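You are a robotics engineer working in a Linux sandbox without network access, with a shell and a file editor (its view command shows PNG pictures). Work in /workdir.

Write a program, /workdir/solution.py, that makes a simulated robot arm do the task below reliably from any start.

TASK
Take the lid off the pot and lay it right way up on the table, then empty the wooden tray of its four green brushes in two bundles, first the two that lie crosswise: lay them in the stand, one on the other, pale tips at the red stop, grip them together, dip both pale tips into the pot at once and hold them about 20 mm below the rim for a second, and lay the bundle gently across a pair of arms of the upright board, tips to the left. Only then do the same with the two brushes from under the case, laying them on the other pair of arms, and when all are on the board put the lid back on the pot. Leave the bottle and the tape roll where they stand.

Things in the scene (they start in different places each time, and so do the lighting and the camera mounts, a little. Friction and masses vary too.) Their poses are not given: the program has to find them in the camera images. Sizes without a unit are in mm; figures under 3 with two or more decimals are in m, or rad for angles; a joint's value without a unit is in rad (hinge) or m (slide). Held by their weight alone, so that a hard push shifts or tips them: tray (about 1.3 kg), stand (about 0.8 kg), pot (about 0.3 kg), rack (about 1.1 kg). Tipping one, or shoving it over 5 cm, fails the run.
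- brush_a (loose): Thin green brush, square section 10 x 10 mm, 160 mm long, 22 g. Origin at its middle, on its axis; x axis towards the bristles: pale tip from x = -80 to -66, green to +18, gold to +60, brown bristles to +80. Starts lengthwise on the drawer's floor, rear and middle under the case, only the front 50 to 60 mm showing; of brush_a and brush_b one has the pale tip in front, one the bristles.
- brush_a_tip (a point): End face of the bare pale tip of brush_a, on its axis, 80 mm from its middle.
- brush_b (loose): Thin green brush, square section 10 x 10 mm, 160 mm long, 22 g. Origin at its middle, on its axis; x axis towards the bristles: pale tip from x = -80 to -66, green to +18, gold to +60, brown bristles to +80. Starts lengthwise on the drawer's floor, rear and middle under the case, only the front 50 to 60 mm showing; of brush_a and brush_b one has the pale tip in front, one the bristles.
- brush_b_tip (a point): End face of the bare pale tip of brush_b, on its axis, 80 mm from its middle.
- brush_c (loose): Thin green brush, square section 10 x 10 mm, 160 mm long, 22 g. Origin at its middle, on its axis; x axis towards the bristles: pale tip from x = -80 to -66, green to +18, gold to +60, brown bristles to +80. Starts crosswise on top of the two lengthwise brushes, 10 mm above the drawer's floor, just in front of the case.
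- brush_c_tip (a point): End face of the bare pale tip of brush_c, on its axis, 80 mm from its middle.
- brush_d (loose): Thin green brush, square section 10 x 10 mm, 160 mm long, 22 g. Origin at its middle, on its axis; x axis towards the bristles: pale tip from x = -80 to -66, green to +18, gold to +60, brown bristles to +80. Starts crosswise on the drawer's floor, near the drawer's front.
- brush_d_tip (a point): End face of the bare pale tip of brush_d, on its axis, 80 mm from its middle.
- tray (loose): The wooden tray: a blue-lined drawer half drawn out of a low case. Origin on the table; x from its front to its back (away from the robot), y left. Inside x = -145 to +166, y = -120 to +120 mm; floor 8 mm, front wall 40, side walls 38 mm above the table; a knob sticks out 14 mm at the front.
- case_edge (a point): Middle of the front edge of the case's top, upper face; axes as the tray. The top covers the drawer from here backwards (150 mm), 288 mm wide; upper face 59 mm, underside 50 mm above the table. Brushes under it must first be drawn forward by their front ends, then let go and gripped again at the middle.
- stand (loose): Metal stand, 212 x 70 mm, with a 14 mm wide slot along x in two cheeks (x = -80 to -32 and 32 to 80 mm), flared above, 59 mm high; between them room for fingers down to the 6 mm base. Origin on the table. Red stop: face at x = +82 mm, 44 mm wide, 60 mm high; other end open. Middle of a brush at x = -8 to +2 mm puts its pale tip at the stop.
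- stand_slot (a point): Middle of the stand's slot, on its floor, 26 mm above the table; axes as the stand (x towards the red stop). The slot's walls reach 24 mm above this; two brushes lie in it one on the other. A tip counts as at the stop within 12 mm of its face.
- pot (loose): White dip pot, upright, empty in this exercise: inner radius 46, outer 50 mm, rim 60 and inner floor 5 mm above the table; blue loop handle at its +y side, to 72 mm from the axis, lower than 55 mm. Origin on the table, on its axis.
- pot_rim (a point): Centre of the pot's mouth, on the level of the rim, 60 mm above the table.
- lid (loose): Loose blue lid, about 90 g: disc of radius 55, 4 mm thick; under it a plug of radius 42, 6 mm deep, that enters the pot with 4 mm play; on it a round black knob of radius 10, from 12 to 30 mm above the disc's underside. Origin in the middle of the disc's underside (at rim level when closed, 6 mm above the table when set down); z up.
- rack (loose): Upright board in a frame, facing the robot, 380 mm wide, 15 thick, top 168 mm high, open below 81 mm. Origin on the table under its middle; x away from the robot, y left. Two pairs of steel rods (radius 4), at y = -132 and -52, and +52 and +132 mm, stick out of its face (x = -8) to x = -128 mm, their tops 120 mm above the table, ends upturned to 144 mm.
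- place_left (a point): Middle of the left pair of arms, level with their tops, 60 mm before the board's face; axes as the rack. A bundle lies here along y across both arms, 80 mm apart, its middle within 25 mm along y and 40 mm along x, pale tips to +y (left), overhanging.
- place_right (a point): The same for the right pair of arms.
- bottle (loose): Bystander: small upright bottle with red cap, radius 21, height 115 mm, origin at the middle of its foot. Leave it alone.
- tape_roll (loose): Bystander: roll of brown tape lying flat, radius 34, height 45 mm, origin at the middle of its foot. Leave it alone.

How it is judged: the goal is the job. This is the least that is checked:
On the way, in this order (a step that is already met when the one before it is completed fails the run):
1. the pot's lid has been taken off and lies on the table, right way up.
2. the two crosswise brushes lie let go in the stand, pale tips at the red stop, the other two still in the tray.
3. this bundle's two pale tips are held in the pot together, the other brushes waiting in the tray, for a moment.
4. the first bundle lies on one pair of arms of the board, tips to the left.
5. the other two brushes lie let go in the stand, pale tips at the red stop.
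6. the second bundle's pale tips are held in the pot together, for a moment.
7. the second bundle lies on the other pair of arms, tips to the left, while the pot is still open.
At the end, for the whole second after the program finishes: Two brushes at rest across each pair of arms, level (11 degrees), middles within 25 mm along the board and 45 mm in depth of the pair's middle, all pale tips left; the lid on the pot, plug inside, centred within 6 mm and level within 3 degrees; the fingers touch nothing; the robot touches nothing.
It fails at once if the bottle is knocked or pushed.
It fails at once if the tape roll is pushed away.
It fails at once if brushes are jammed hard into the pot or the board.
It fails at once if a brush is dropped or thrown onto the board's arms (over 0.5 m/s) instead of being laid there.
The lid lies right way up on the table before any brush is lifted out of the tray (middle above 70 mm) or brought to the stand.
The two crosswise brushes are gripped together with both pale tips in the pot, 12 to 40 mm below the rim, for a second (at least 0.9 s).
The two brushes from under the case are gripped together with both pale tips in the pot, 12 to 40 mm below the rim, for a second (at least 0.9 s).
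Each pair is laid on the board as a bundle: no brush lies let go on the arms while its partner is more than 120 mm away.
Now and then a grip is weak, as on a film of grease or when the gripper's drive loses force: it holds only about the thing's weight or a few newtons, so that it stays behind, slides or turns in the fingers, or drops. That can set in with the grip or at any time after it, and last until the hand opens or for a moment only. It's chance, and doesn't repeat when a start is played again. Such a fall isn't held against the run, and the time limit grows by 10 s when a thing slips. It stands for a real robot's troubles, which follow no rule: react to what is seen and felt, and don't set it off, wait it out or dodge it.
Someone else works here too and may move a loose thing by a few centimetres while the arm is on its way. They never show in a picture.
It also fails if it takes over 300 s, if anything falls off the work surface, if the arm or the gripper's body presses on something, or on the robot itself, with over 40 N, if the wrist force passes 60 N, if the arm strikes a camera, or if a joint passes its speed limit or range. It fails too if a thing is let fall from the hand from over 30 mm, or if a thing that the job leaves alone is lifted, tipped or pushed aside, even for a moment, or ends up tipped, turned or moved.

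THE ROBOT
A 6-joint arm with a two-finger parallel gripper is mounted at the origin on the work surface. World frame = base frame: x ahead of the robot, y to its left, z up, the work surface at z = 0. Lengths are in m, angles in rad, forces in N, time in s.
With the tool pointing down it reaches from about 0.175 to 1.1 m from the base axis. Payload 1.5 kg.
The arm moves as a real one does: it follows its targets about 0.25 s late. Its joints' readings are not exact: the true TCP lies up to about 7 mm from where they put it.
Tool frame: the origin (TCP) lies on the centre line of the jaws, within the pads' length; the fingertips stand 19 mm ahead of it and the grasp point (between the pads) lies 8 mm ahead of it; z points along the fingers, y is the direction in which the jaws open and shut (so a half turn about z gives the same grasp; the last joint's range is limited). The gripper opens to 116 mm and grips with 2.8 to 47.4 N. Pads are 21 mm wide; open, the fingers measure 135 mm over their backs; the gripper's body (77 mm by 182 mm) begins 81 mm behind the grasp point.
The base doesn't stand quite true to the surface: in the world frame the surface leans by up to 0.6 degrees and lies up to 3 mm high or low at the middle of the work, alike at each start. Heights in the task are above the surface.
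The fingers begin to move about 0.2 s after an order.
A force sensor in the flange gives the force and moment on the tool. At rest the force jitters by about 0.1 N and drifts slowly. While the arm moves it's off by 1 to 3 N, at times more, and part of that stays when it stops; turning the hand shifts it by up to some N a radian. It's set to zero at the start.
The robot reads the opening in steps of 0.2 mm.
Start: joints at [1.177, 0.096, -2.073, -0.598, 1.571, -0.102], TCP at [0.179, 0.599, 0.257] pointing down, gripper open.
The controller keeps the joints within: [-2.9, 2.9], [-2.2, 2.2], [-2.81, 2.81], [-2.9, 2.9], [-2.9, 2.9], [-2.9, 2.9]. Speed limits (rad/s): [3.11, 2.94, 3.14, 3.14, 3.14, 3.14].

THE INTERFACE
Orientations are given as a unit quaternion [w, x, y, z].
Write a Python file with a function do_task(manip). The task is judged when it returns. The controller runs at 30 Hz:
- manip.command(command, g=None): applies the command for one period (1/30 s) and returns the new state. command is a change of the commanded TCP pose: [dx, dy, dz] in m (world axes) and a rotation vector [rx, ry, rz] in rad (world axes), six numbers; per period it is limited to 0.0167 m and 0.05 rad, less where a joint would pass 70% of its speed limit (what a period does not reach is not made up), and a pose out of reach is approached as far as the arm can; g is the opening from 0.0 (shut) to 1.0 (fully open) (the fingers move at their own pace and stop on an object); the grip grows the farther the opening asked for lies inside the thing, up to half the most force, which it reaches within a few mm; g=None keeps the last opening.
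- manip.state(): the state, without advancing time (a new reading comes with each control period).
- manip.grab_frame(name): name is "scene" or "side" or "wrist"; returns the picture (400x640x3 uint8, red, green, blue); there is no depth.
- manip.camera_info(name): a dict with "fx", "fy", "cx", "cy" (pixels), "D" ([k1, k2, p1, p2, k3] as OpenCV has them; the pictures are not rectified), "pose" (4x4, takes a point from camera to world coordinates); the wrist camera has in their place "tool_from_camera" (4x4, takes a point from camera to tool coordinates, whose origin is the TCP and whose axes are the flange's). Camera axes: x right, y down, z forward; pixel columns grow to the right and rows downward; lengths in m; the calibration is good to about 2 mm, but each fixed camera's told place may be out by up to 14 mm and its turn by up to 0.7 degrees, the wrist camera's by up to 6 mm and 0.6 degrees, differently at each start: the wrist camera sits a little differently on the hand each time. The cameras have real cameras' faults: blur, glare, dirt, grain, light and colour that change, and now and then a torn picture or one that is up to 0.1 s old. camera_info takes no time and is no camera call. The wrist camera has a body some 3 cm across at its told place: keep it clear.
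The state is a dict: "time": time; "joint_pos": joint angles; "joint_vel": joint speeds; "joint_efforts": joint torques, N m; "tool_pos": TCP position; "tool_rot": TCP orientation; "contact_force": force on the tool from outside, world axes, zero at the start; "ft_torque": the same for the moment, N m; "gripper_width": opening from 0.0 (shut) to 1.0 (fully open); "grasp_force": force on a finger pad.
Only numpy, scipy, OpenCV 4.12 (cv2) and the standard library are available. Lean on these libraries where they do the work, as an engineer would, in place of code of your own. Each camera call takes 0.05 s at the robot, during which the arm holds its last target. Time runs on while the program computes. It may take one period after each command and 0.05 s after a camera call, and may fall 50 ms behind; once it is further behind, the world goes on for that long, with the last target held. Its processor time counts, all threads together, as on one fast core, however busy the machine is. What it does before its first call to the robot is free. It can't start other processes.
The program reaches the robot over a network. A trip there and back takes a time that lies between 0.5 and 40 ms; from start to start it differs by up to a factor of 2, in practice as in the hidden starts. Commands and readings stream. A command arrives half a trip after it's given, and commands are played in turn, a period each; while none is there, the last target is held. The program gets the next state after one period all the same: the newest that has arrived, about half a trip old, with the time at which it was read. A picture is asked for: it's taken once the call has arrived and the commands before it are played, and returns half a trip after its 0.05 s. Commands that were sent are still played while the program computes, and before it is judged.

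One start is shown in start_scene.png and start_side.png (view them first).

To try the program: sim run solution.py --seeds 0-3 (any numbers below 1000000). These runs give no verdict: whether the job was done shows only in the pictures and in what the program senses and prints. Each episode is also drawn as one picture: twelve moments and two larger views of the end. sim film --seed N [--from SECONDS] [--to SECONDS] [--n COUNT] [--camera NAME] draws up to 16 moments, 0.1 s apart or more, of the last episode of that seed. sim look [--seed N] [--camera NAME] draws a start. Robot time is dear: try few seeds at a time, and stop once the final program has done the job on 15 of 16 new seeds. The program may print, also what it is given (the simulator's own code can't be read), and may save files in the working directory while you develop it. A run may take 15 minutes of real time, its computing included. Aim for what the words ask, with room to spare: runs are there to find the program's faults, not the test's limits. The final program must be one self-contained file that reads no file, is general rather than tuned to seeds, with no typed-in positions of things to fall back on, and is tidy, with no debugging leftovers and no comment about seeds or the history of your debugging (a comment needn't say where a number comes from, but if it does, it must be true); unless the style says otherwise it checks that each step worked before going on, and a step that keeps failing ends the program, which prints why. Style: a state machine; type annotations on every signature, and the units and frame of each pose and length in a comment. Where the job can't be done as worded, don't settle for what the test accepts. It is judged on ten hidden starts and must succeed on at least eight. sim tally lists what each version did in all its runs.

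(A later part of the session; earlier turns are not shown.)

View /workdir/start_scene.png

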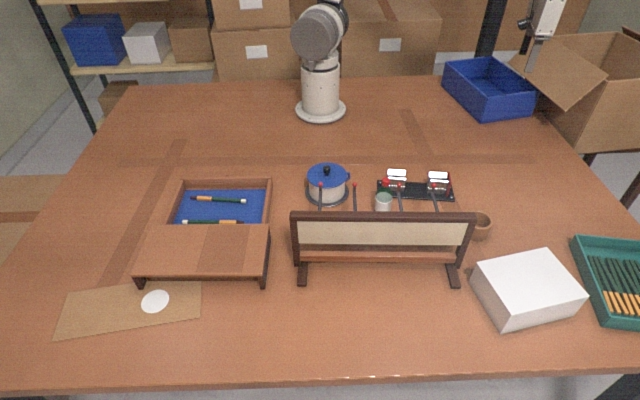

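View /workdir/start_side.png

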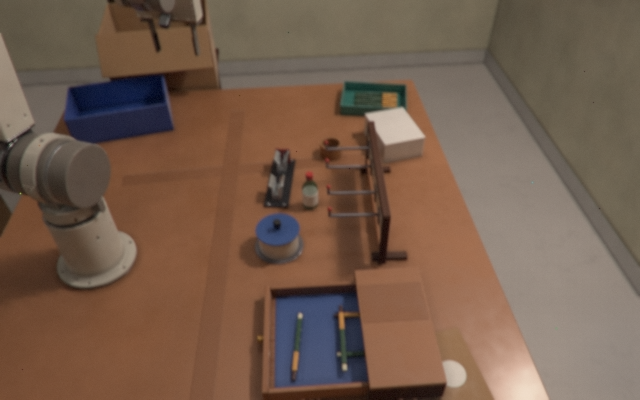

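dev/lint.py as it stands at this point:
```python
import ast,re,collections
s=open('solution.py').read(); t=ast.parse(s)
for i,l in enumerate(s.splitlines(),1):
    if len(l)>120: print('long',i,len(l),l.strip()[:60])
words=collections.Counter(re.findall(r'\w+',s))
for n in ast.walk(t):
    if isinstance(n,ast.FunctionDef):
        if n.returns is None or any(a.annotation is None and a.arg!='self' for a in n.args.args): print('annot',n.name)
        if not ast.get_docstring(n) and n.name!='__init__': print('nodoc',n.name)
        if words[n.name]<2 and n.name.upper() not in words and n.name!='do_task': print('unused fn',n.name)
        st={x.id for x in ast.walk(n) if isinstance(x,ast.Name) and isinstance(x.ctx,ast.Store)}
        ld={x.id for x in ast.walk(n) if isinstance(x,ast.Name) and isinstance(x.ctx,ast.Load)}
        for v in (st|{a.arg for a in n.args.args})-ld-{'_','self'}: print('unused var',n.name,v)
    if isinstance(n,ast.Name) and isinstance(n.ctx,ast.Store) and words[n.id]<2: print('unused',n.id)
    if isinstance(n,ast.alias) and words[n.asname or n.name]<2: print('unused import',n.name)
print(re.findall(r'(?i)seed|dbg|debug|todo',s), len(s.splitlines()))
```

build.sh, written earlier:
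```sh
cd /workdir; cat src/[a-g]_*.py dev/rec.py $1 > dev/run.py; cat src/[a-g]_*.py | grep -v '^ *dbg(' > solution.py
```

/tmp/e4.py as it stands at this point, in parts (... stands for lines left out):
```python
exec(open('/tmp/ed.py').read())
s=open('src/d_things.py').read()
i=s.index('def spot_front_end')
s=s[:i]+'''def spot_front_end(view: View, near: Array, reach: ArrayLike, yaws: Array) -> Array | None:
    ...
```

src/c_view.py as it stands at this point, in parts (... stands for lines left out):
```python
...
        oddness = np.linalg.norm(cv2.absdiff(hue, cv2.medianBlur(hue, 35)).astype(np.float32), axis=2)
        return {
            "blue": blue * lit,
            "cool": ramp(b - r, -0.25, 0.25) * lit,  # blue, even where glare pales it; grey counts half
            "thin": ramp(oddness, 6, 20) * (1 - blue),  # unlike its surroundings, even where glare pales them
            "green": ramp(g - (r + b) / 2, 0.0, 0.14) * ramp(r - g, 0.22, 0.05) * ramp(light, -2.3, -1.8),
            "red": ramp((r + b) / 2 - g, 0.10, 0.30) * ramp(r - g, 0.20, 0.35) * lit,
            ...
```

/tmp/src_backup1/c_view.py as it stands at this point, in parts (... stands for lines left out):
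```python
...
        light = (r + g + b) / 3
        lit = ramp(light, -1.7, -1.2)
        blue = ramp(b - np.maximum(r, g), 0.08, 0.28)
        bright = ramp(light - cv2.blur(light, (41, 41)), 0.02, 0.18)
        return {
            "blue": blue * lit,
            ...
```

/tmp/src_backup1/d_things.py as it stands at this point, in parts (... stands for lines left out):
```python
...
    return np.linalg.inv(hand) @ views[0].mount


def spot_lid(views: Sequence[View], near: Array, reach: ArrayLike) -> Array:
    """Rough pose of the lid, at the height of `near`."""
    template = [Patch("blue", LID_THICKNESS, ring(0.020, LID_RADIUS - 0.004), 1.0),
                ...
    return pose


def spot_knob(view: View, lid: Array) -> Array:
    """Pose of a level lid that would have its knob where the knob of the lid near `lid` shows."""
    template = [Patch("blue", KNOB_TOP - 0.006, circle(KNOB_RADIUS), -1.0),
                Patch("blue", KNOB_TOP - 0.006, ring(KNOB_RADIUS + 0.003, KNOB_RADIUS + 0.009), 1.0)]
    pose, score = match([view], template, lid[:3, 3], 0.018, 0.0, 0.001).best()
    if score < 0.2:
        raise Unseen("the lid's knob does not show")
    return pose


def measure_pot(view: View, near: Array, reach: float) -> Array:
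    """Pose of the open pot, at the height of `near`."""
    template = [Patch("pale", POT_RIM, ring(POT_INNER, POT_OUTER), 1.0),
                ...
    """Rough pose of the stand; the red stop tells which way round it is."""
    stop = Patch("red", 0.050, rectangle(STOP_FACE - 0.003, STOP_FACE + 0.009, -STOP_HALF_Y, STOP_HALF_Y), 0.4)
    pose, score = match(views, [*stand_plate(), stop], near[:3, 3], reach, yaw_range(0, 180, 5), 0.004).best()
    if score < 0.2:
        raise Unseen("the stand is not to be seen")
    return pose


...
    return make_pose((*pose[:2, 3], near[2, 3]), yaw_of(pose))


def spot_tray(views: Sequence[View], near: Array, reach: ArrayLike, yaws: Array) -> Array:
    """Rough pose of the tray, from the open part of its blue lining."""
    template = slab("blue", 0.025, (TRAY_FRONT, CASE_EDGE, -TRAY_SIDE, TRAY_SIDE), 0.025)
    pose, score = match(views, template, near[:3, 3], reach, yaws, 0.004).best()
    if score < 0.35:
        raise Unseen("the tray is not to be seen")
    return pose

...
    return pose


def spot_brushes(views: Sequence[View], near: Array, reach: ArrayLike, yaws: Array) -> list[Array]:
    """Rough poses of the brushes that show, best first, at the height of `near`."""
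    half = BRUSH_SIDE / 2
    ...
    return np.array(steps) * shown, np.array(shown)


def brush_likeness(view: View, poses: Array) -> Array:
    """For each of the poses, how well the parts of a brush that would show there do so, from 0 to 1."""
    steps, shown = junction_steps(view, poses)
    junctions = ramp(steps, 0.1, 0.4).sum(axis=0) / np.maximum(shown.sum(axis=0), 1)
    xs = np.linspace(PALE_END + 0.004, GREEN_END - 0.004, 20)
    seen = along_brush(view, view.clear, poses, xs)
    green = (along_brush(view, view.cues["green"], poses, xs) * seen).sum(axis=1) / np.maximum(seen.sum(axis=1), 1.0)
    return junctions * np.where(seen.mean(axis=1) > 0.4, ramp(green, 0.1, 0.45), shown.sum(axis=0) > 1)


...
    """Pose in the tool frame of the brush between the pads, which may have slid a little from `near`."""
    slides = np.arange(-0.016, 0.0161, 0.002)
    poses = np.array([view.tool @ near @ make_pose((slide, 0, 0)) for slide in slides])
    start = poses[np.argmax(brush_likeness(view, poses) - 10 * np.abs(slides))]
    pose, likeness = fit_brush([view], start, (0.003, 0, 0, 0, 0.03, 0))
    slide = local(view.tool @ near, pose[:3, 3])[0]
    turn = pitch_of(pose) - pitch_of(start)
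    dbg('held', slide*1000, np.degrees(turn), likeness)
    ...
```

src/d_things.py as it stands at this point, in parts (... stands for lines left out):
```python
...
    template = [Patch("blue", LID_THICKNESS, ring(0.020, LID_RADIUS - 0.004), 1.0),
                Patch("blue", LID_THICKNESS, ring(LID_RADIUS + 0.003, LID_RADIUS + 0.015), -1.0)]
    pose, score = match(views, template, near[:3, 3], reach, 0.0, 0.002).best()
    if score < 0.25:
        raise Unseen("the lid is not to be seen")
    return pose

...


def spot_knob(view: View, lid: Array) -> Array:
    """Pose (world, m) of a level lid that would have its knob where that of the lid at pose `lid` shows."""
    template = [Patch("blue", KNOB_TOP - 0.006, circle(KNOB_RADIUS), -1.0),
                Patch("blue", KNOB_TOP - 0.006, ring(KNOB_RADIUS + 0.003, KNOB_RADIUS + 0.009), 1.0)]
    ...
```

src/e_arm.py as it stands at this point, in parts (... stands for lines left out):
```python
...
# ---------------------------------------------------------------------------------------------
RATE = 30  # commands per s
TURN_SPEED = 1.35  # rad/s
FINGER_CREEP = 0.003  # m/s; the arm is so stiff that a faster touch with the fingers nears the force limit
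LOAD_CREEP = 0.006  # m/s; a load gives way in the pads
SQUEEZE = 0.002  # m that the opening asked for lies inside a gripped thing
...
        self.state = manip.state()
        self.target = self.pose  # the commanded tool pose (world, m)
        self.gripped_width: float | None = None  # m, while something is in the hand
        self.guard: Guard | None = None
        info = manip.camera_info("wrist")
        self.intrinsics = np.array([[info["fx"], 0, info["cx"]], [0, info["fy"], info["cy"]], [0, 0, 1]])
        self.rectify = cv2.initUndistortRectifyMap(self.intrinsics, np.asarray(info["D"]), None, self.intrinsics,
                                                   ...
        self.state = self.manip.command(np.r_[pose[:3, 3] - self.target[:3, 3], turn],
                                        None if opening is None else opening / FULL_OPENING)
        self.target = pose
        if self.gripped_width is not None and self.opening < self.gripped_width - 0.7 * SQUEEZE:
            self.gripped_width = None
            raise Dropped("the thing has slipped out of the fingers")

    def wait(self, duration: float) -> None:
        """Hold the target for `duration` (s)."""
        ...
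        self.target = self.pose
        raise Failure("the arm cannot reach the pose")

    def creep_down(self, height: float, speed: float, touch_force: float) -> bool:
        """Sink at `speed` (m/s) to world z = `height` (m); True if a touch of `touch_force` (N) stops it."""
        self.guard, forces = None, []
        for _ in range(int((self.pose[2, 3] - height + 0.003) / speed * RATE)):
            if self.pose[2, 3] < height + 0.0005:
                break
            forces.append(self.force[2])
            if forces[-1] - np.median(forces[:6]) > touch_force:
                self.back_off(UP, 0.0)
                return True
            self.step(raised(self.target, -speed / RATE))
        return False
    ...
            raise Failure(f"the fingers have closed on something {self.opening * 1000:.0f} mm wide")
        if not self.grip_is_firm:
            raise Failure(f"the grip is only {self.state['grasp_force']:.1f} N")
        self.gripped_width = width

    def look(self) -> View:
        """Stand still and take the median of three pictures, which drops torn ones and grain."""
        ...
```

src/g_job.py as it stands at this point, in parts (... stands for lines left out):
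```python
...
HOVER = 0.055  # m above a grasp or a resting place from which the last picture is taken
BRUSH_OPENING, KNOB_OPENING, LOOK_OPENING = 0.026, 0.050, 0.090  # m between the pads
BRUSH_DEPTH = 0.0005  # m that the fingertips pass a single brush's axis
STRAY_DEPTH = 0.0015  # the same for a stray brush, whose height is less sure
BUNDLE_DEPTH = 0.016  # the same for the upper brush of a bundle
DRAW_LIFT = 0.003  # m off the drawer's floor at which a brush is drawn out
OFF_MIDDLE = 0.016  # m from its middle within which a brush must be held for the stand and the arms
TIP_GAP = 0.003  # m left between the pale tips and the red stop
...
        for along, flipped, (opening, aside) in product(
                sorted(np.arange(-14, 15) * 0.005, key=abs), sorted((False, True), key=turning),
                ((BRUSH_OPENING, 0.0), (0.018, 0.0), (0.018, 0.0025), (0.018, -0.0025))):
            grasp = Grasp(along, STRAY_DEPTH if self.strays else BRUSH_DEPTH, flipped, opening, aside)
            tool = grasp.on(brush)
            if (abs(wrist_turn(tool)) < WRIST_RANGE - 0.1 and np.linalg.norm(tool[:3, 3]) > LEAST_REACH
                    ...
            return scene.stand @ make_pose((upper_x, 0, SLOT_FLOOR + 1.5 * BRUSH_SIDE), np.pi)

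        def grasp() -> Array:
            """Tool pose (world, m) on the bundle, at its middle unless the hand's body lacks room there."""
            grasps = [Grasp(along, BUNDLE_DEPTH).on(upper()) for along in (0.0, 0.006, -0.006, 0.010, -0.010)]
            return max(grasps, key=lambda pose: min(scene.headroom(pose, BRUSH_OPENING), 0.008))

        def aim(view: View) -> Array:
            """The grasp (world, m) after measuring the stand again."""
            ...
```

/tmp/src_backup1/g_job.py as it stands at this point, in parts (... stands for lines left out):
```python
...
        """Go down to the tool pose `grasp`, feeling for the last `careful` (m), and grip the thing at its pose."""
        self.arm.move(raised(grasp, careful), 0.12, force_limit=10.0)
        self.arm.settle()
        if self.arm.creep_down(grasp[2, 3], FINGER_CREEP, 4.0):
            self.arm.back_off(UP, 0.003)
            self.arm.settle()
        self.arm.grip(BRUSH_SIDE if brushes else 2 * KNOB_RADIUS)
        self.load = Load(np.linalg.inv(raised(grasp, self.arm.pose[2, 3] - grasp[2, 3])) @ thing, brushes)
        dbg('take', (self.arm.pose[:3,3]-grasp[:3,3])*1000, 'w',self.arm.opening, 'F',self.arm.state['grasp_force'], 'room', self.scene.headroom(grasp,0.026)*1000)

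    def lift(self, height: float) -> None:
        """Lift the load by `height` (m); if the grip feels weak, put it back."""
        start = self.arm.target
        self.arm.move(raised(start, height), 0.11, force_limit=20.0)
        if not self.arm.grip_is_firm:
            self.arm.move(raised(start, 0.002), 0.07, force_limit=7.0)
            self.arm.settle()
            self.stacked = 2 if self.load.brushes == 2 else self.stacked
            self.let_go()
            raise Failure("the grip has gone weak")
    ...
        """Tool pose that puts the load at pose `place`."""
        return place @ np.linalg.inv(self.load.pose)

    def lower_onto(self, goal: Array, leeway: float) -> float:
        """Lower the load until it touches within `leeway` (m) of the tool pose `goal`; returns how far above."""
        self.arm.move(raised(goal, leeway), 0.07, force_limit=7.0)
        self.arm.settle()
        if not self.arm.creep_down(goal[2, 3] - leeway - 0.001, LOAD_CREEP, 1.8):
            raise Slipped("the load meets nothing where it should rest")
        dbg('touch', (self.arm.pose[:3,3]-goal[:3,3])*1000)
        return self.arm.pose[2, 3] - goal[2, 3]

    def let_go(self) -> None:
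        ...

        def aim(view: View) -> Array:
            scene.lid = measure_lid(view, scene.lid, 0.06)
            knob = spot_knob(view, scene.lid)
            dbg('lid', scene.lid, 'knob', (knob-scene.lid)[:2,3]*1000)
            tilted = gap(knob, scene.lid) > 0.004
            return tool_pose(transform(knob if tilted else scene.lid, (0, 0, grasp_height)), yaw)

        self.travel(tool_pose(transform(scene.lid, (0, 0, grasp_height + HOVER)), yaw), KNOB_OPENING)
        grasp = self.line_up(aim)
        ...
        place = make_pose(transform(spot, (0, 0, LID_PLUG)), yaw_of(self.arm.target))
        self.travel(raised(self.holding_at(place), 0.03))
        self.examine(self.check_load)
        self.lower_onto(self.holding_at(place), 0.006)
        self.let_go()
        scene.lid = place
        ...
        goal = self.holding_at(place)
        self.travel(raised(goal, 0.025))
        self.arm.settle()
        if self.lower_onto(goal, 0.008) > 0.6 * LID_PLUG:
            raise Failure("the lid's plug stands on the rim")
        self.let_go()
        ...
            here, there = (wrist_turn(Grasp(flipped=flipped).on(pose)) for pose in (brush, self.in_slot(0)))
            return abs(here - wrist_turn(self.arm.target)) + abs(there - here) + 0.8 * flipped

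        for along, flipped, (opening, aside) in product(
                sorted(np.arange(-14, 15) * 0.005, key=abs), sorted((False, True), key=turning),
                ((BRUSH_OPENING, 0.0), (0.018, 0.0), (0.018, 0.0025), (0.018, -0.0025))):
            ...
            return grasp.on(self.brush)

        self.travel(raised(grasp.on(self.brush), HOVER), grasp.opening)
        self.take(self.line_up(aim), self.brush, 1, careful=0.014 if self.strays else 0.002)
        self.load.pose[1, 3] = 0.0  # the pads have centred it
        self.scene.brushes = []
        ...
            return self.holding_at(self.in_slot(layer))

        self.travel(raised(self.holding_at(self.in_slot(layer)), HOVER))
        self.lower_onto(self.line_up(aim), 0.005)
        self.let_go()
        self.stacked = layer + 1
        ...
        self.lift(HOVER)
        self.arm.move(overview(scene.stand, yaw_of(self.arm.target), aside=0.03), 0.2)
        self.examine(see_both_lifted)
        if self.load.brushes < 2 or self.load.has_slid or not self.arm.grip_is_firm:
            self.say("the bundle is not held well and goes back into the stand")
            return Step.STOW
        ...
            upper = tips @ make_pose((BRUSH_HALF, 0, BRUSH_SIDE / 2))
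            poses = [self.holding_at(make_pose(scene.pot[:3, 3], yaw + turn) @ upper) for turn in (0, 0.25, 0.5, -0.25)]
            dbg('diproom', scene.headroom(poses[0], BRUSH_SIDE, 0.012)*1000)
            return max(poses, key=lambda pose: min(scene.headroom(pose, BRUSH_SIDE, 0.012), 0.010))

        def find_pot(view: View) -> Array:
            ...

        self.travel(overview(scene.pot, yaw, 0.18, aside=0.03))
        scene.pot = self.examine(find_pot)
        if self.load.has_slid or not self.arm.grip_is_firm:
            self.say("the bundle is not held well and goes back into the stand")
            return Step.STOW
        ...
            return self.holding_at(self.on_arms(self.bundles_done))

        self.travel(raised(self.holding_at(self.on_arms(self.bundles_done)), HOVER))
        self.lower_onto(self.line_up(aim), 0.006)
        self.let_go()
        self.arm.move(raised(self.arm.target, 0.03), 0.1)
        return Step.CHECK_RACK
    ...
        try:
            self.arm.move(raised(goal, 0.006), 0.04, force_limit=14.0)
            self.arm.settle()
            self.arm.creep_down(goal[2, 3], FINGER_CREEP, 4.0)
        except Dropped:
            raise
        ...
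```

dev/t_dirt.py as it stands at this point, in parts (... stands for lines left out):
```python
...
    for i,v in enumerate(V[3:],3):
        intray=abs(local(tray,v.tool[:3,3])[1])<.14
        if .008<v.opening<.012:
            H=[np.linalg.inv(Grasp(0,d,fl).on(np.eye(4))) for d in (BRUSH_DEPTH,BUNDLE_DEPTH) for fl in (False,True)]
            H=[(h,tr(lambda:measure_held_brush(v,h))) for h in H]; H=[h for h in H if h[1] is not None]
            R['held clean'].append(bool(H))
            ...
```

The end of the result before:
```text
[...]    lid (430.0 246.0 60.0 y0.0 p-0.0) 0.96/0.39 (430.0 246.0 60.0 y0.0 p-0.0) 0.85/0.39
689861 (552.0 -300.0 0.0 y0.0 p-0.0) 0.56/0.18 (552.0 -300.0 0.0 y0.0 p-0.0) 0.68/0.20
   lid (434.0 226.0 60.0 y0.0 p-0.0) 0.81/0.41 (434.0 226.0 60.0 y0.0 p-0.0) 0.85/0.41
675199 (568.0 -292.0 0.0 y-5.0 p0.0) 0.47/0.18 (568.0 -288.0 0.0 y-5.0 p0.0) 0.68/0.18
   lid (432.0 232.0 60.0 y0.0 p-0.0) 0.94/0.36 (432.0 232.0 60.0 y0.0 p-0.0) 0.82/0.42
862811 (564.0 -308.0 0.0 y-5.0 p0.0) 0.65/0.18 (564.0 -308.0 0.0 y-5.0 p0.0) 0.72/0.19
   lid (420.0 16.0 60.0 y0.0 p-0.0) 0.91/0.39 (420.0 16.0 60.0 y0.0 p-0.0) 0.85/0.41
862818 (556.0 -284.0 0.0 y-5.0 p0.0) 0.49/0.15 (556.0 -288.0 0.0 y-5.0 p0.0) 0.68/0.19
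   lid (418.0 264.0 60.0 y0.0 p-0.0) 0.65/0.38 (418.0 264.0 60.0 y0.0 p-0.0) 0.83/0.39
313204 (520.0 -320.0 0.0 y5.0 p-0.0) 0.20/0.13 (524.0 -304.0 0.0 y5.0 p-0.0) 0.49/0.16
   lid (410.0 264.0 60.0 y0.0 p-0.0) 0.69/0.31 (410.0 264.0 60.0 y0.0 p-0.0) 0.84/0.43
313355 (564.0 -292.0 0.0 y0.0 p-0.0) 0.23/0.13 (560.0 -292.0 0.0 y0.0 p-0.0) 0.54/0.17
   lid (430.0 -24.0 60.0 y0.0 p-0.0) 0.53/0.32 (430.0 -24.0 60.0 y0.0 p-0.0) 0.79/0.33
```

```bash
cd /workdir && cp -r src /tmp/src_backup2 && cat > /tmp/e12.py <<'E'
exec(open('/tmp/ed.py').read())
sub('c_view.py',
('''            "cool": ramp(b - r, -0.25, 0.25) * lit,  # blue, even where glare pales it; grey counts half
''','''            "cool": cool * lit,
            "bluish": (blue + cool) / 2 * lit,
'''),
('''        bright = ramp(''','''        cool = ramp(b - r, -0.25, 0.25)  # blue, even where glare pales it; grey counts half
        bright = ramp('''))
s=open('src/d_things.py').read()
i=s.index('def spot_lid'); j=s.index('def measure_pot'); s=s[:i]+s[i:j].replace('"blue"','"bluish"')+s[j:]
i=s.index('def spot_tray'); j=s.index('def spot_brushes'); s=s[:i]+s[i:j].replace('"blue"','"cool"')+s[j:]
open('src/d_things.py','w').write(s)
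sub('d_things.py',
('''    if score < 0.25:
        raise Unseen("the lid is not''','''    if score < 0.33:
        raise Unseen("the lid is not'''),
('''    if score < 0.35:
        raise Unseen("the tray is not''','''    if score < 0.27:
        raise Unseen("the tray is not'''),
('''    """Pose (world, m) of a level lid that would have its knob where that of the lid at pose `lid` shows."""''',
 '''    """The lid's pose (world, m), shifted to lie under its knob if that clearly shows elsewhere, as when it leans."""'''),
('''    if score < 0.2:
        raise Unseen("the lid's knob does not show")
    return pose
''','''    dbg('knob', score, (pose-lid)[:2,3]*1000)
    return pose if score > 0.45 and gap(pose, lid) > 0.004 else lid
'''),
('def spot_knob(','def under_knob('),
('''def brush_likeness(view: View, poses: Array) -> Array:
    """For each of the poses (world, m), how well the parts of a brush that would show there do so, from 0 to 1."""
''','''def brush_likeness(view: View, poses: Array, least_junctions: int = 2) -> Array:
    """For each of the poses (world, m), how well the parts of a brush that would show there do so, from 0 to 1.

    Where the green is hidden, `least_junctions` colour changes must be in view.
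    """
'''),
('shown.sum(axis=0) > 1)','shown.sum(axis=0) >= least_junctions)'),
('''brush_likeness(view, poses) - 10 * np.abs(slides))]
    pose, likeness = fit_brush([view], start, (0.003, 0, 0, 0, 0.03, 0))
''','''brush_likeness(view, poses, least_junctions=1) - 10 * np.abs(slides))]
    pose, _ = fit_brush([view], start, (0.003, 0, 0, 0, 0.03, 0))
    likeness = brush_likeness(view, pose[None], least_junctions=1)[0]
'''),
)
sub('e_arm.py',
('FINGER_CREEP = 0.003','FINGER_CREEP = 0.002'),
('''        self.guard: Guard | None = None
''','''        self.grip_has_faltered = False  # the present grip has been weak at some time, so the load may have sunk
        self.guard: Guard | None = None
'''),
('''        if self.gripped_width is not None and self.opening < self.gripped_width - 0.7 * SQUEEZE:
            self.gripped_width = None
            raise Dropped("the thing has slipped out of the fingers")
''','''        if self.gripped_width is not None:
            is_narrow = self.opening < self.gripped_width - 0.7 * SQUEEZE  # also when held by the very tips
            self.grip_has_faltered |= is_narrow or not self.grip_is_firm
            if is_narrow and self.state["grasp_force"] < 0.3:
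                self.gripped_width = None
                raise Dropped("the thing has slipped out of the fingers")
'''),
('''        self.gripped_width = width
''','''        self.gripped_width, self.grip_has_faltered = width, False
'''),
('''                self.back_off(UP, 0.0)
                return True''','''                self.back_off(UP, retreat)
                return True'''),
('''touch_force: float) -> bool:
        """Sink at `speed` (m/s) to world z = `height` (m); True if a touch of `touch_force` (N) stops it."""
''','''retreat: float) -> bool:
        """Sink at `speed` (m/s) to world z = `height` (m); True if a touch makes it stop and rise by `retreat` (m)."""
'''),
('> touch_force:','> TOUCH:'),
('''SQUEEZE = ''','''TOUCH = 1.8  # N
SQUEEZE = '''),
)
sub('g_job.py',
('''STRAY_DEPTH = 0.0015  # the same for a stray brush, whose height is less sure
BUNDLE_DEPTH = 0.016  # the same for the upper brush of a bundle
''','''STRAY_DEPTH, LEANING_DEPTH = -0.0005, 0.002  # the same for a stray brush that lies flat, and one that leans
BUNDLE_DEPTHS = (0.022, 0.016, 0.013)  # the same for the upper brush of a bundle, best first
'''),
('''        if self.arm.creep_down(grasp[2, 3], FINGER_CREEP, 4.0):
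            self.arm.back_off(UP, 0.003)
''','''        if self.arm.creep_down(grasp[2, 3], FINGER_CREEP, 0.003):
'''),
('''        """Lift the load by `height` (m); if the grip feels weak, put it back."""''','''        """Lift the load by `height` (m); if the grip falters, put it back."""'''),
('''        if not self.arm.grip_is_firm:
            self.arm.move(raised(start, 0.002), 0.07, force_limit=7.0)
            self.arm.settle()
''','''        if self.arm.grip_has_faltered:
            self.lower_onto(start, 0.002, 0.0)
'''),
('''    def lower_onto(self, goal: Array, leeway: float) -> float:
        """Lower the load until it touches within `leeway` (m) of the tool pose `goal` (world); returns m above it."""
        leeway += 0.004 * min(self.failures[self.step, self.bundles_done], 2)  # the height may have been misjudged
        self.arm.move(raised(goal, leeway), 0.07, force_limit=7.0)
        self.arm.settle()
        if not self.arm.creep_down(goal[2, 3] - leeway - 0.001, LOAD_CREEP, 1.8):
            raise Slipped("the load meets nothing where it should rest")
''','''    def lower_onto(self, goal: Array, above: float = 0.006, below: float = 0.007) -> float:
        """Lower the load until it touches, from `above` to `below` (m) the tool pose `goal` (world, m).

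        Returns how far (m) above the goal it has stopped.
        """
        if self.arm.grip_has_faltered or self.failures[self.step, self.bundles_done]:
            above += 0.008  # the load may have sunk in the pads, or the height been misjudged
        self.arm.move(raised(goal, above), 0.07, force_limit=7.0)
        self.arm.settle()
        self.arm.creep_down(goal[2, 3] - below, LOAD_CREEP, 0.0)
'''),
('''self.lower_onto(self.holding_at(place), 0.006)''','''self.lower_onto(self.holding_at(place))'''),
('''self.lower_onto(goal, 0.008) >''','''self.lower_onto(goal, above=0.008) >'''),
('''self.lower_onto(self.line_up(aim), 0.005)''','''self.lower_onto(self.line_up(aim))'''),
('''        self.lower_onto(self.line_up(aim), 0.006)
''','''        if self.lower_onto(self.line_up(aim)) < -0.0055 and self.arm.grip_is_firm:
            self.count_failure(Step.HANG, "the bundle does not meet the arms where two brushes would")
            return Step.STOW
'''),
('''            knob = spot_knob(view, scene.lid)
            dbg('lid', scene.lid, 'knob', (knob-scene.lid)[:2,3]*1000)
            tilted = gap(knob, scene.lid) > 0.004
            return tool_pose(transform(knob if tilted else scene.lid, (0, 0, grasp_height)), yaw)
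''','''            dbg('lid', scene.lid)
            return tool_pose(transform(under_knob(view, scene.lid), (0, 0, grasp_height)), yaw)
'''),
('''        for along, flipped, (opening, aside) in product(''','''        depth = BRUSH_DEPTH if not self.strays else LEANING_DEPTH if abs(pitch_of(brush)) > 0.2 else STRAY_DEPTH
        for along, flipped, (opening, aside) in product('''),
('STRAY_DEPTH if self.strays else BRUSH_DEPTH, flipped','depth, flipped'),
('careful=0.014 if self.strays','careful=0.010 if self.strays'),
('''            """Tool pose (world, m) on the bundle, at its middle unless the hand's body lacks room there."""
            grasps = [Grasp(along, BUNDLE_DEPTH).on(upper()) for along in (0.0, 0.006, -0.006, 0.010, -0.010)]
            return max(grasps, key=lambda pose: min(scene.headroom(pose, BRUSH_OPENING), 0.008))
''','''            """Tool pose (world, m) on the bundle, deep and at its middle unless the hand's body lacks room there."""
            grasps = [Grasp(along, depth).on(upper()) for along, depth in product((0.0, 0.009, -0.009), BUNDLE_DEPTHS)]
            return max(grasps, key=lambda pose: min(scene.headroom(pose, BRUSH_OPENING, 0.004), 0.006))
'''),
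('''        if self.load.brushes < 2 or self.load.has_slid or not self.arm.grip_is_firm:''','''        if self.load.brushes < 2 or self.load.has_slid or self.arm.grip_has_faltered:'''),
('''        if self.load.has_slid or not self.arm.grip_is_firm:''','''        if self.load.has_slid or self.arm.grip_has_faltered:'''),
('''min(scene.headroom(pose, BRUSH_SIDE, 0.012), 0.010))''','''min(scene.headroom(pose, BRUSH_SIDE, 0.012), 0.004))'''),
('''self.arm.creep_down(goal[2, 3], FINGER_CREEP, 4.0)''','''self.arm.creep_down(goal[2, 3], FINGER_CREEP, 0.001)'''),
)
E
python3 /tmp/e12.py; sh dev/build.sh; python3 dev/lint.py; sed -i 's/BUNDLE_DEPTH)/0.016)/g' dev/t_dirt.py
cat > dev/probe4.py <<'E'


def _probe(manip):
    job=Job(manip); arm=job.arm
    def attempt(name,fn):
        try: r=fn(); return r
        except Failure as e: print('PROBE FAIL',name,e)
    if attempt('survey',job.survey) is None: return
    sc=job.scene; yaw=job.sideways()
    job.travel(tool_pose(transform(sc.lid,(0,0,.032+HOVER)),yaw),KNOB_OPENING)
    def lid():
        v=arm.look(); sc.lid=measure_lid(v,sc.lid,.06); under_knob(v,sc.lid); dbg('lid',sc.lid); sc.table.learn(sc.lid,POT_RIM)
    attempt('lid',lid)
    attempt('stand',job.check_stand)
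    job.travel(raised(Grasp().on(job.in_slot(0)),HOVER),.0097)
    attempt('standhover',lambda:dbg('stand',measure_stand(arm.look(),sc.table.under(sc.stand),0.)))
    job.travel(raised(Grasp(0,.022).on(job.on_arms(0)),HOVER))
    attempt('rack',lambda:dbg('rack',measure_rack(arm.look(),sc.table.under(sc.rack))))
    for k in range(2): attempt('find',job.find_brush)
    v=arm.look(); drawer=make_pose(((TRAY_FRONT+CASE_EDGE)/2,0,.013))
    g=job.plan_grasp(job.brush)
    job.travel(raised(g.on(job.brush),HOVER),g.opening)
    attempt('brush',lambda:dbg('brush',measure_brush(arm.look(),job.brush),g))
_do=_probe
E
sh dev/build.sh dev/probe4.py; time sim run dev/run.py --seeds 305-306,400-405 > p4a.txt; grep -v "peaks\|printed\|drawn" p4a.txt | cut -c1-200
```

```text
long 640 121 return junctions * np.where(seen.mean(axis=1) > 0.4, ramp(gr
[] 1781
seed 305: ran (25.47 s, 1.1 s of it while the program computed)
    /workdir/data/r_227541247.pkl
              v2 scene (560.0 -292.0 0.0 y0.0 p-0.0) (448.0 248.0 0.0 y85.0 p-0.0) (430.0 -24.0 0.0 y0.0 p-0.0) (707.7 62.9 0.0 y4.0 p-0.0) (548.0 158.0 0.0 y0.0 p-0.0)
              v3 knob 0.3975 [0. 0.]
              v3 lid (427.7 -27.7 54.3 y0.0 p-0.0)
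              v4 red 0.6516 0
              v4 stand (434.2 274.6 -7.8 y83.7 p-0.0) brush [-0.8 -2.3 29. ] 0
              v5 stand (434.7 274.2 -7.6 y83.7 p-0.0)
              v6 rack (706.7 58.1 -5.8 y2.0 p-0.0)
              v7 tray (559.6 -290.3 -3.8 y-0.0 p-0.0) (465.2 -303.5 9.4 y-91.6 p0.0) 1 (558.3 -300.1 20.2 y91.2 p-0.0) 1
              v8 tray (559.9 -290.7 -3.2 y-0.2 p-0.0) (464.5 -303.5 9.9 y-90.4 p0.0) 1 (558.4 -300.3 21.0 y91.1 p-0.0) 1
              v10 brush (558.2 -301.1 21.0 y90.3 p-0.0) Grasp(along=np.float64(0.0), depth=0.0005, flipped=False, opening=0.026, aside=0.0)
seed 306: ran (25.83 s, 1.18 s of it while the program computed)
    /workdir/data/r_227541437.pkl
              v2 scene (524.0 -304.0 0.0 y5.0 p-0.0) (412.0 32.0 0.0 y80.0 p-0.0) (410.0 264.0 0.0 y0.0 p-0.0) (727.9 68.5 0.0 y2.0 p-0.0) (610.0 354.0 0.0 y0.0 p-0.0)
              v3 knob 0.3669 [-1. -3.]
              v3 lid (408.9 262.6 52.5 y0.0 p-0.0)
              v4 red 0.6511 0
              v4 stand (383.7 17.3 -4.9 y81.5 p-0.0) brush [ 2.1 -2.7 62.3] 0
              v5 stand (383.7 16.9 -5.1 y81.4 p-0.0)
              v6 rack (728.3 67.2 -4.9 y1.7 p-0.0)
              v7 tray (523.8 -307.7 -2.1 y4.4 p-0.0) (524.6 -309.2 18.1 y93.9 p-0.0) 1 (426.6 -330.1 9.1 y-89.9 p0.0) 1
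              v8 tray (524.3 -308.1 -4.5 y4.2 p-0.0) (524.9 -309.1 19.5 y93.6 p-0.0) 1 (427.0 -329.9 9.1 y-89.9 p0.0) 1
              v10 brush (523.5 -310.1 19.5 y93.6 p-0.0) Grasp(along=np.float64(0.0), depth=0.0005, flipped=False, opening=0.026, aside=0.0)
seed 400: ran (26.06 s, 1.09 s of it while the program computed)
    /workdir/data/r_227541602.pkl
              v2 scene (532.0 -292.0 0.0 y-5.0 p0.0) (456.0 -16.0 0.0 y90.0 p-0.0) (448.0 258.0 0.0 y0.0 p-0.0) (723.9 114.5 0.0 y2.0 p-0.0) (608.0 356.0 0.0 y0.0 p-0.0)
              v3 knob 0.3611 [ 0. -1.]
              v3 lid (446.1 255.9 52.8 y0.0 p-0.0)
              v4 red 0.4825 0
              v4 stand (456.4 -16.2 -3.9 y87.3 p-0.0) brush [-1.  -3.2 25. ] 0
              v5 stand (456.6 -16.7 -4.1 y87.1 p-0.0)
              v6 rack (724.7 110.3 -5.0 y-0.3 p0.0)
              v7 tray (531.8 -294.3 -1.3 y-2.0 p-0.0) (425.2 -308.3 8.8 y-96.8 p0.0) 1 (530.4 -304.6 18.4 y89.9 p-0.0) 1
              v8 tray (532.3 -293.5 -4.2 y-2.1 p-0.0) (425.7 -308.1 9.6 y-96.7 p0.0) 1 (530.8 -304.7 19.1 y89.7 p-0.0) 1
              v10 brush (530.5 -305.7 19.1 y90.4 p-0.0) Grasp(along=np.float64(0.0), depth=0.0005, flipped=False, opening=0.026, aside=0.0)
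seed 401: ran (26.02 s, 1.27 s of it while the program computed)
    /workdir/data/r_227541346.pkl
              v2 scene (560.0 -300.0 0.0 y5.0 p-0.0) (424.0 236.0 0.0 y95.0 p-0.0) (442.0 -20.0 0.0 y0.0 p-0.0) (702.0 112.0 0.0 y0.0 p-0.0) (612.0 362.0 0.0 y0.0 p-0.0)
              v3 knob 0.4903 [ 0. -0.]
              v3 lid (439.4 -22.8 53.6 y0.0 p-0.0)
              v4 red 0.9925 0
              v4 stand (434.9 218.4 -5.8 y94.6 p-0.0) brush [ 0.3  2.  26.2] 0
              v5 stand (436.5 218.4 -5.9 y95.3 p-0.0)
              v6 rack (702.0 111.0 -5.5 y-0.2 p0.0)
              v7 tray (557.1 -303.1 -6.2 y4.3 p-0.0) (462.5 -328.4 9.0 y-83.2 p0.0) 1 (563.4 -315.7 20.3 y92.8 p-0.0) 1
              v8 tray (558.6 -303.6 -3.3 y4.0 p-0.0) (462.7 -328.3 9.4 y-82.7 p0.0) 1 (564.3 -316.0 20.3 y92.5 p-0.0) 1
              v10 brush (563.0 -317.3 20.3 y93.0 p-0.0) Grasp(along=np.float64(0.0), depth=0.0005, flipped=False, opening=0.026, aside=0.0)
seed 402: ran (25.59 s, 1.41 s of it while the program computed)
    /workdir/data/r_227584040.pkl
              v2 scene (536.0 -276.0 0.0 y0.0 p-0.0) (412.0 244.0 0.0 y80.0 p-0.0) (430.0 -28.0 0.0 y0.0 p-0.0) (709.7 68.9 0.0 y4.0 p-0.0) (608.0 362.0 0.0 y0.0 p-0.0)
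              v3 knob 0.4524 [ 0. -1.]
              v3 lid (428.9 -29.7 54.4 y0.0 p-0.0)
              v4 red 0.967 0
              v4 stand (419.2 262.2 -5.9 y82.7 p-0.0) brush [ 1.8 -1.  27.1] 0
              v5 stand (419.5 261.6 -5.9 y82.8 p-0.0)
              v6 rack (707.6 66.1 -5.0 y2.5 p-0.0)
              v7 tray (535.7 -281.1 -4.9 y-3.4 p-0.0) (540.1 -280.7 19.9 y88.1 p-0.0) 1 (431.3 -268.5 9.5 y-90.7 p0.0) 1
              v8 tray (536.2 -280.9 -3.3 y-3.3 p-0.0) (540.4 -280.5 19.4 y88.0 p-0.0) 1 (431.6 -268.5 9.9 y-90.6 p0.0) 1
              v10 brush (538.8 -281.9 19.4 y86.8 p-0.0) Grasp(along=np.float64(0.0), depth=0.0005, flipped=False, opening=0.026, aside=0.0)
seed 403: ran (25.62 s, 1.14 s of it while the program computed)
    /workdir/data/r_227588089.pkl
              v2 scene (532.0 -276.0 0.0 y5.0 p-0.0) (424.0 20.0 0.0 y85.0 p-0.0) (446.0 262.0 0.0 y0.0 p-0.0) (723.7 111.1 0.0 y-4.0 p-0.0) (620.0 358.0 0.0 y0.0 p-0.0)
              v3 knob 0.4798 [ 1. -1.]
              v3 lid (445.2 261.4 52.7 y0.0 p-0.0)
              v4 red 0.8081 0
              v4 stand (438.7 44.4 -4.9 y86.9 p-0.0) brush [-9.8 -1.8 39.7] 0.03398
              v5 stand (438.8 44.4 -5.1 y86.9 p-0.0)
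              v6 rack (723.6 111.5 -5.3 y-4.0 p0.0)
              v7 tray (530.7 -276.7 -2.2 y4.9 p-0.0) (432.7 -275.9 9.9 y-81.0 p0.0) 1 (535.6 -283.0 19.0 y93.1 p-0.0) 1
              v8 tray (530.8 -276.6 -3.6 y4.8 p-0.0) (432.8 -275.9 10.5 y-80.9 p0.0) 1 (535.6 -283.0 19.4 y92.9 p-0.0) 1
              v10 brush (534.8 -284.2 19.4 y93.2 p-0.0) Grasp(along=np.float64(0.0), depth=0.0005, flipped=False, opening=0.026, aside=0.0)
seed 404: ran (24.85 s, 1.24 s of it while the program computed)
    /workdir/data/r_227591153.pkl
              v2 scene (536.0 -296.0 0.0 y0.0 p-0.0) (456.0 264.0 0.0 y85.0 p-0.0) (450.0 -6.0 0.0 y0.0 p-0.0) (727.3 92.6 0.0 y-6.0 p-0.0) (618.0 346.0 0.0 y0.0 p-0.0)
              v3 knob 0.5763 [ 0. -1.]
              v3 lid (448.9 -7.5 54.5 y0.0 p-0.0)
              v4 red 0.994 0
              v4 stand (475.1 243.7 -5.3 y85.5 p-0.0) brush [-2.3  0.4 38.1] 0
              v5 stand (475.4 243.3 -5.2 y85.6 p-0.0)
              v6 rack (727.7 91.7 -4.9 y-6.4 p0.0)
              v7 tray (538.0 -301.9 -5.1 y0.1 p-0.0) (435.5 -306.0 8.9 y-92.7 p0.0) 1 (540.5 -314.3 19.1 y89.6 p-0.0) 1
              v8 tray (538.3 -301.6 -4.0 y0.0 p-0.0) (436.2 -305.8 9.1 y-93.1 p0.0) 1 (541.0 -314.4 19.8 y89.5 p-0.0) 1
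              v10 brush (539.5 -315.2 19.8 y89.3 p-0.0) Grasp(along=np.float64(0.0), depth=0.0005, flipped=False, opening=0.026, aside=0.0)
seed 405: ran (25.65 s, 1.36 s of it while the program computed)
    /workdir/data/r_227593060.pkl
              v2 scene (568.0 -312.0 0.0 y5.0 p-0.0) (420.0 12.0 0.0 y95.0 p-0.0) (420.0 276.0 0.0 y0.0 p-0.0) (697.7 84.9 0.0 y4.0 p-0.0) (552.0 144.0 0.0 y0.0 p-0.0)
              v3 knob 0.5203 [ 0. -1.]
              v3 lid (419.7 274.5 52.0 y0.0 p-0.0)
              v4 red 0.9812 0
              v4 stand (423.2 11.4 -5.7 y95.6 p-0.0) brush [ 2.4 -0.3 58.2] 0
              v5 stand (423.5 11.6 -5.7 y95.4 p-0.0)
              v6 rack (697.9 82.1 -5.7 y3.2 p-0.0)
              v7 tray (568.9 -313.8 -3.0 y4.5 p-0.0) (465.0 -338.7 8.4 y-92.3 p0.0) 1 (569.5 -320.8 18.1 y93.6 p-0.0) 1
              v8 tray (569.5 -313.4 -4.7 y4.4 p-0.0) (465.7 -338.8 8.9 y-92.4 p0.0) 1 (570.0 -321.1 18.9 y93.4 p-0.0) 1
              v10 brush (569.9 -321.2 18.9 y93.8 p-0.0) Grasp(along=np.float64(0.0), depth=0.0005, flipped=False, opening=0.026, aside=0.0)
8 run

real	1m51.496s
user	0m0.037s
sys	0m0.004s
```

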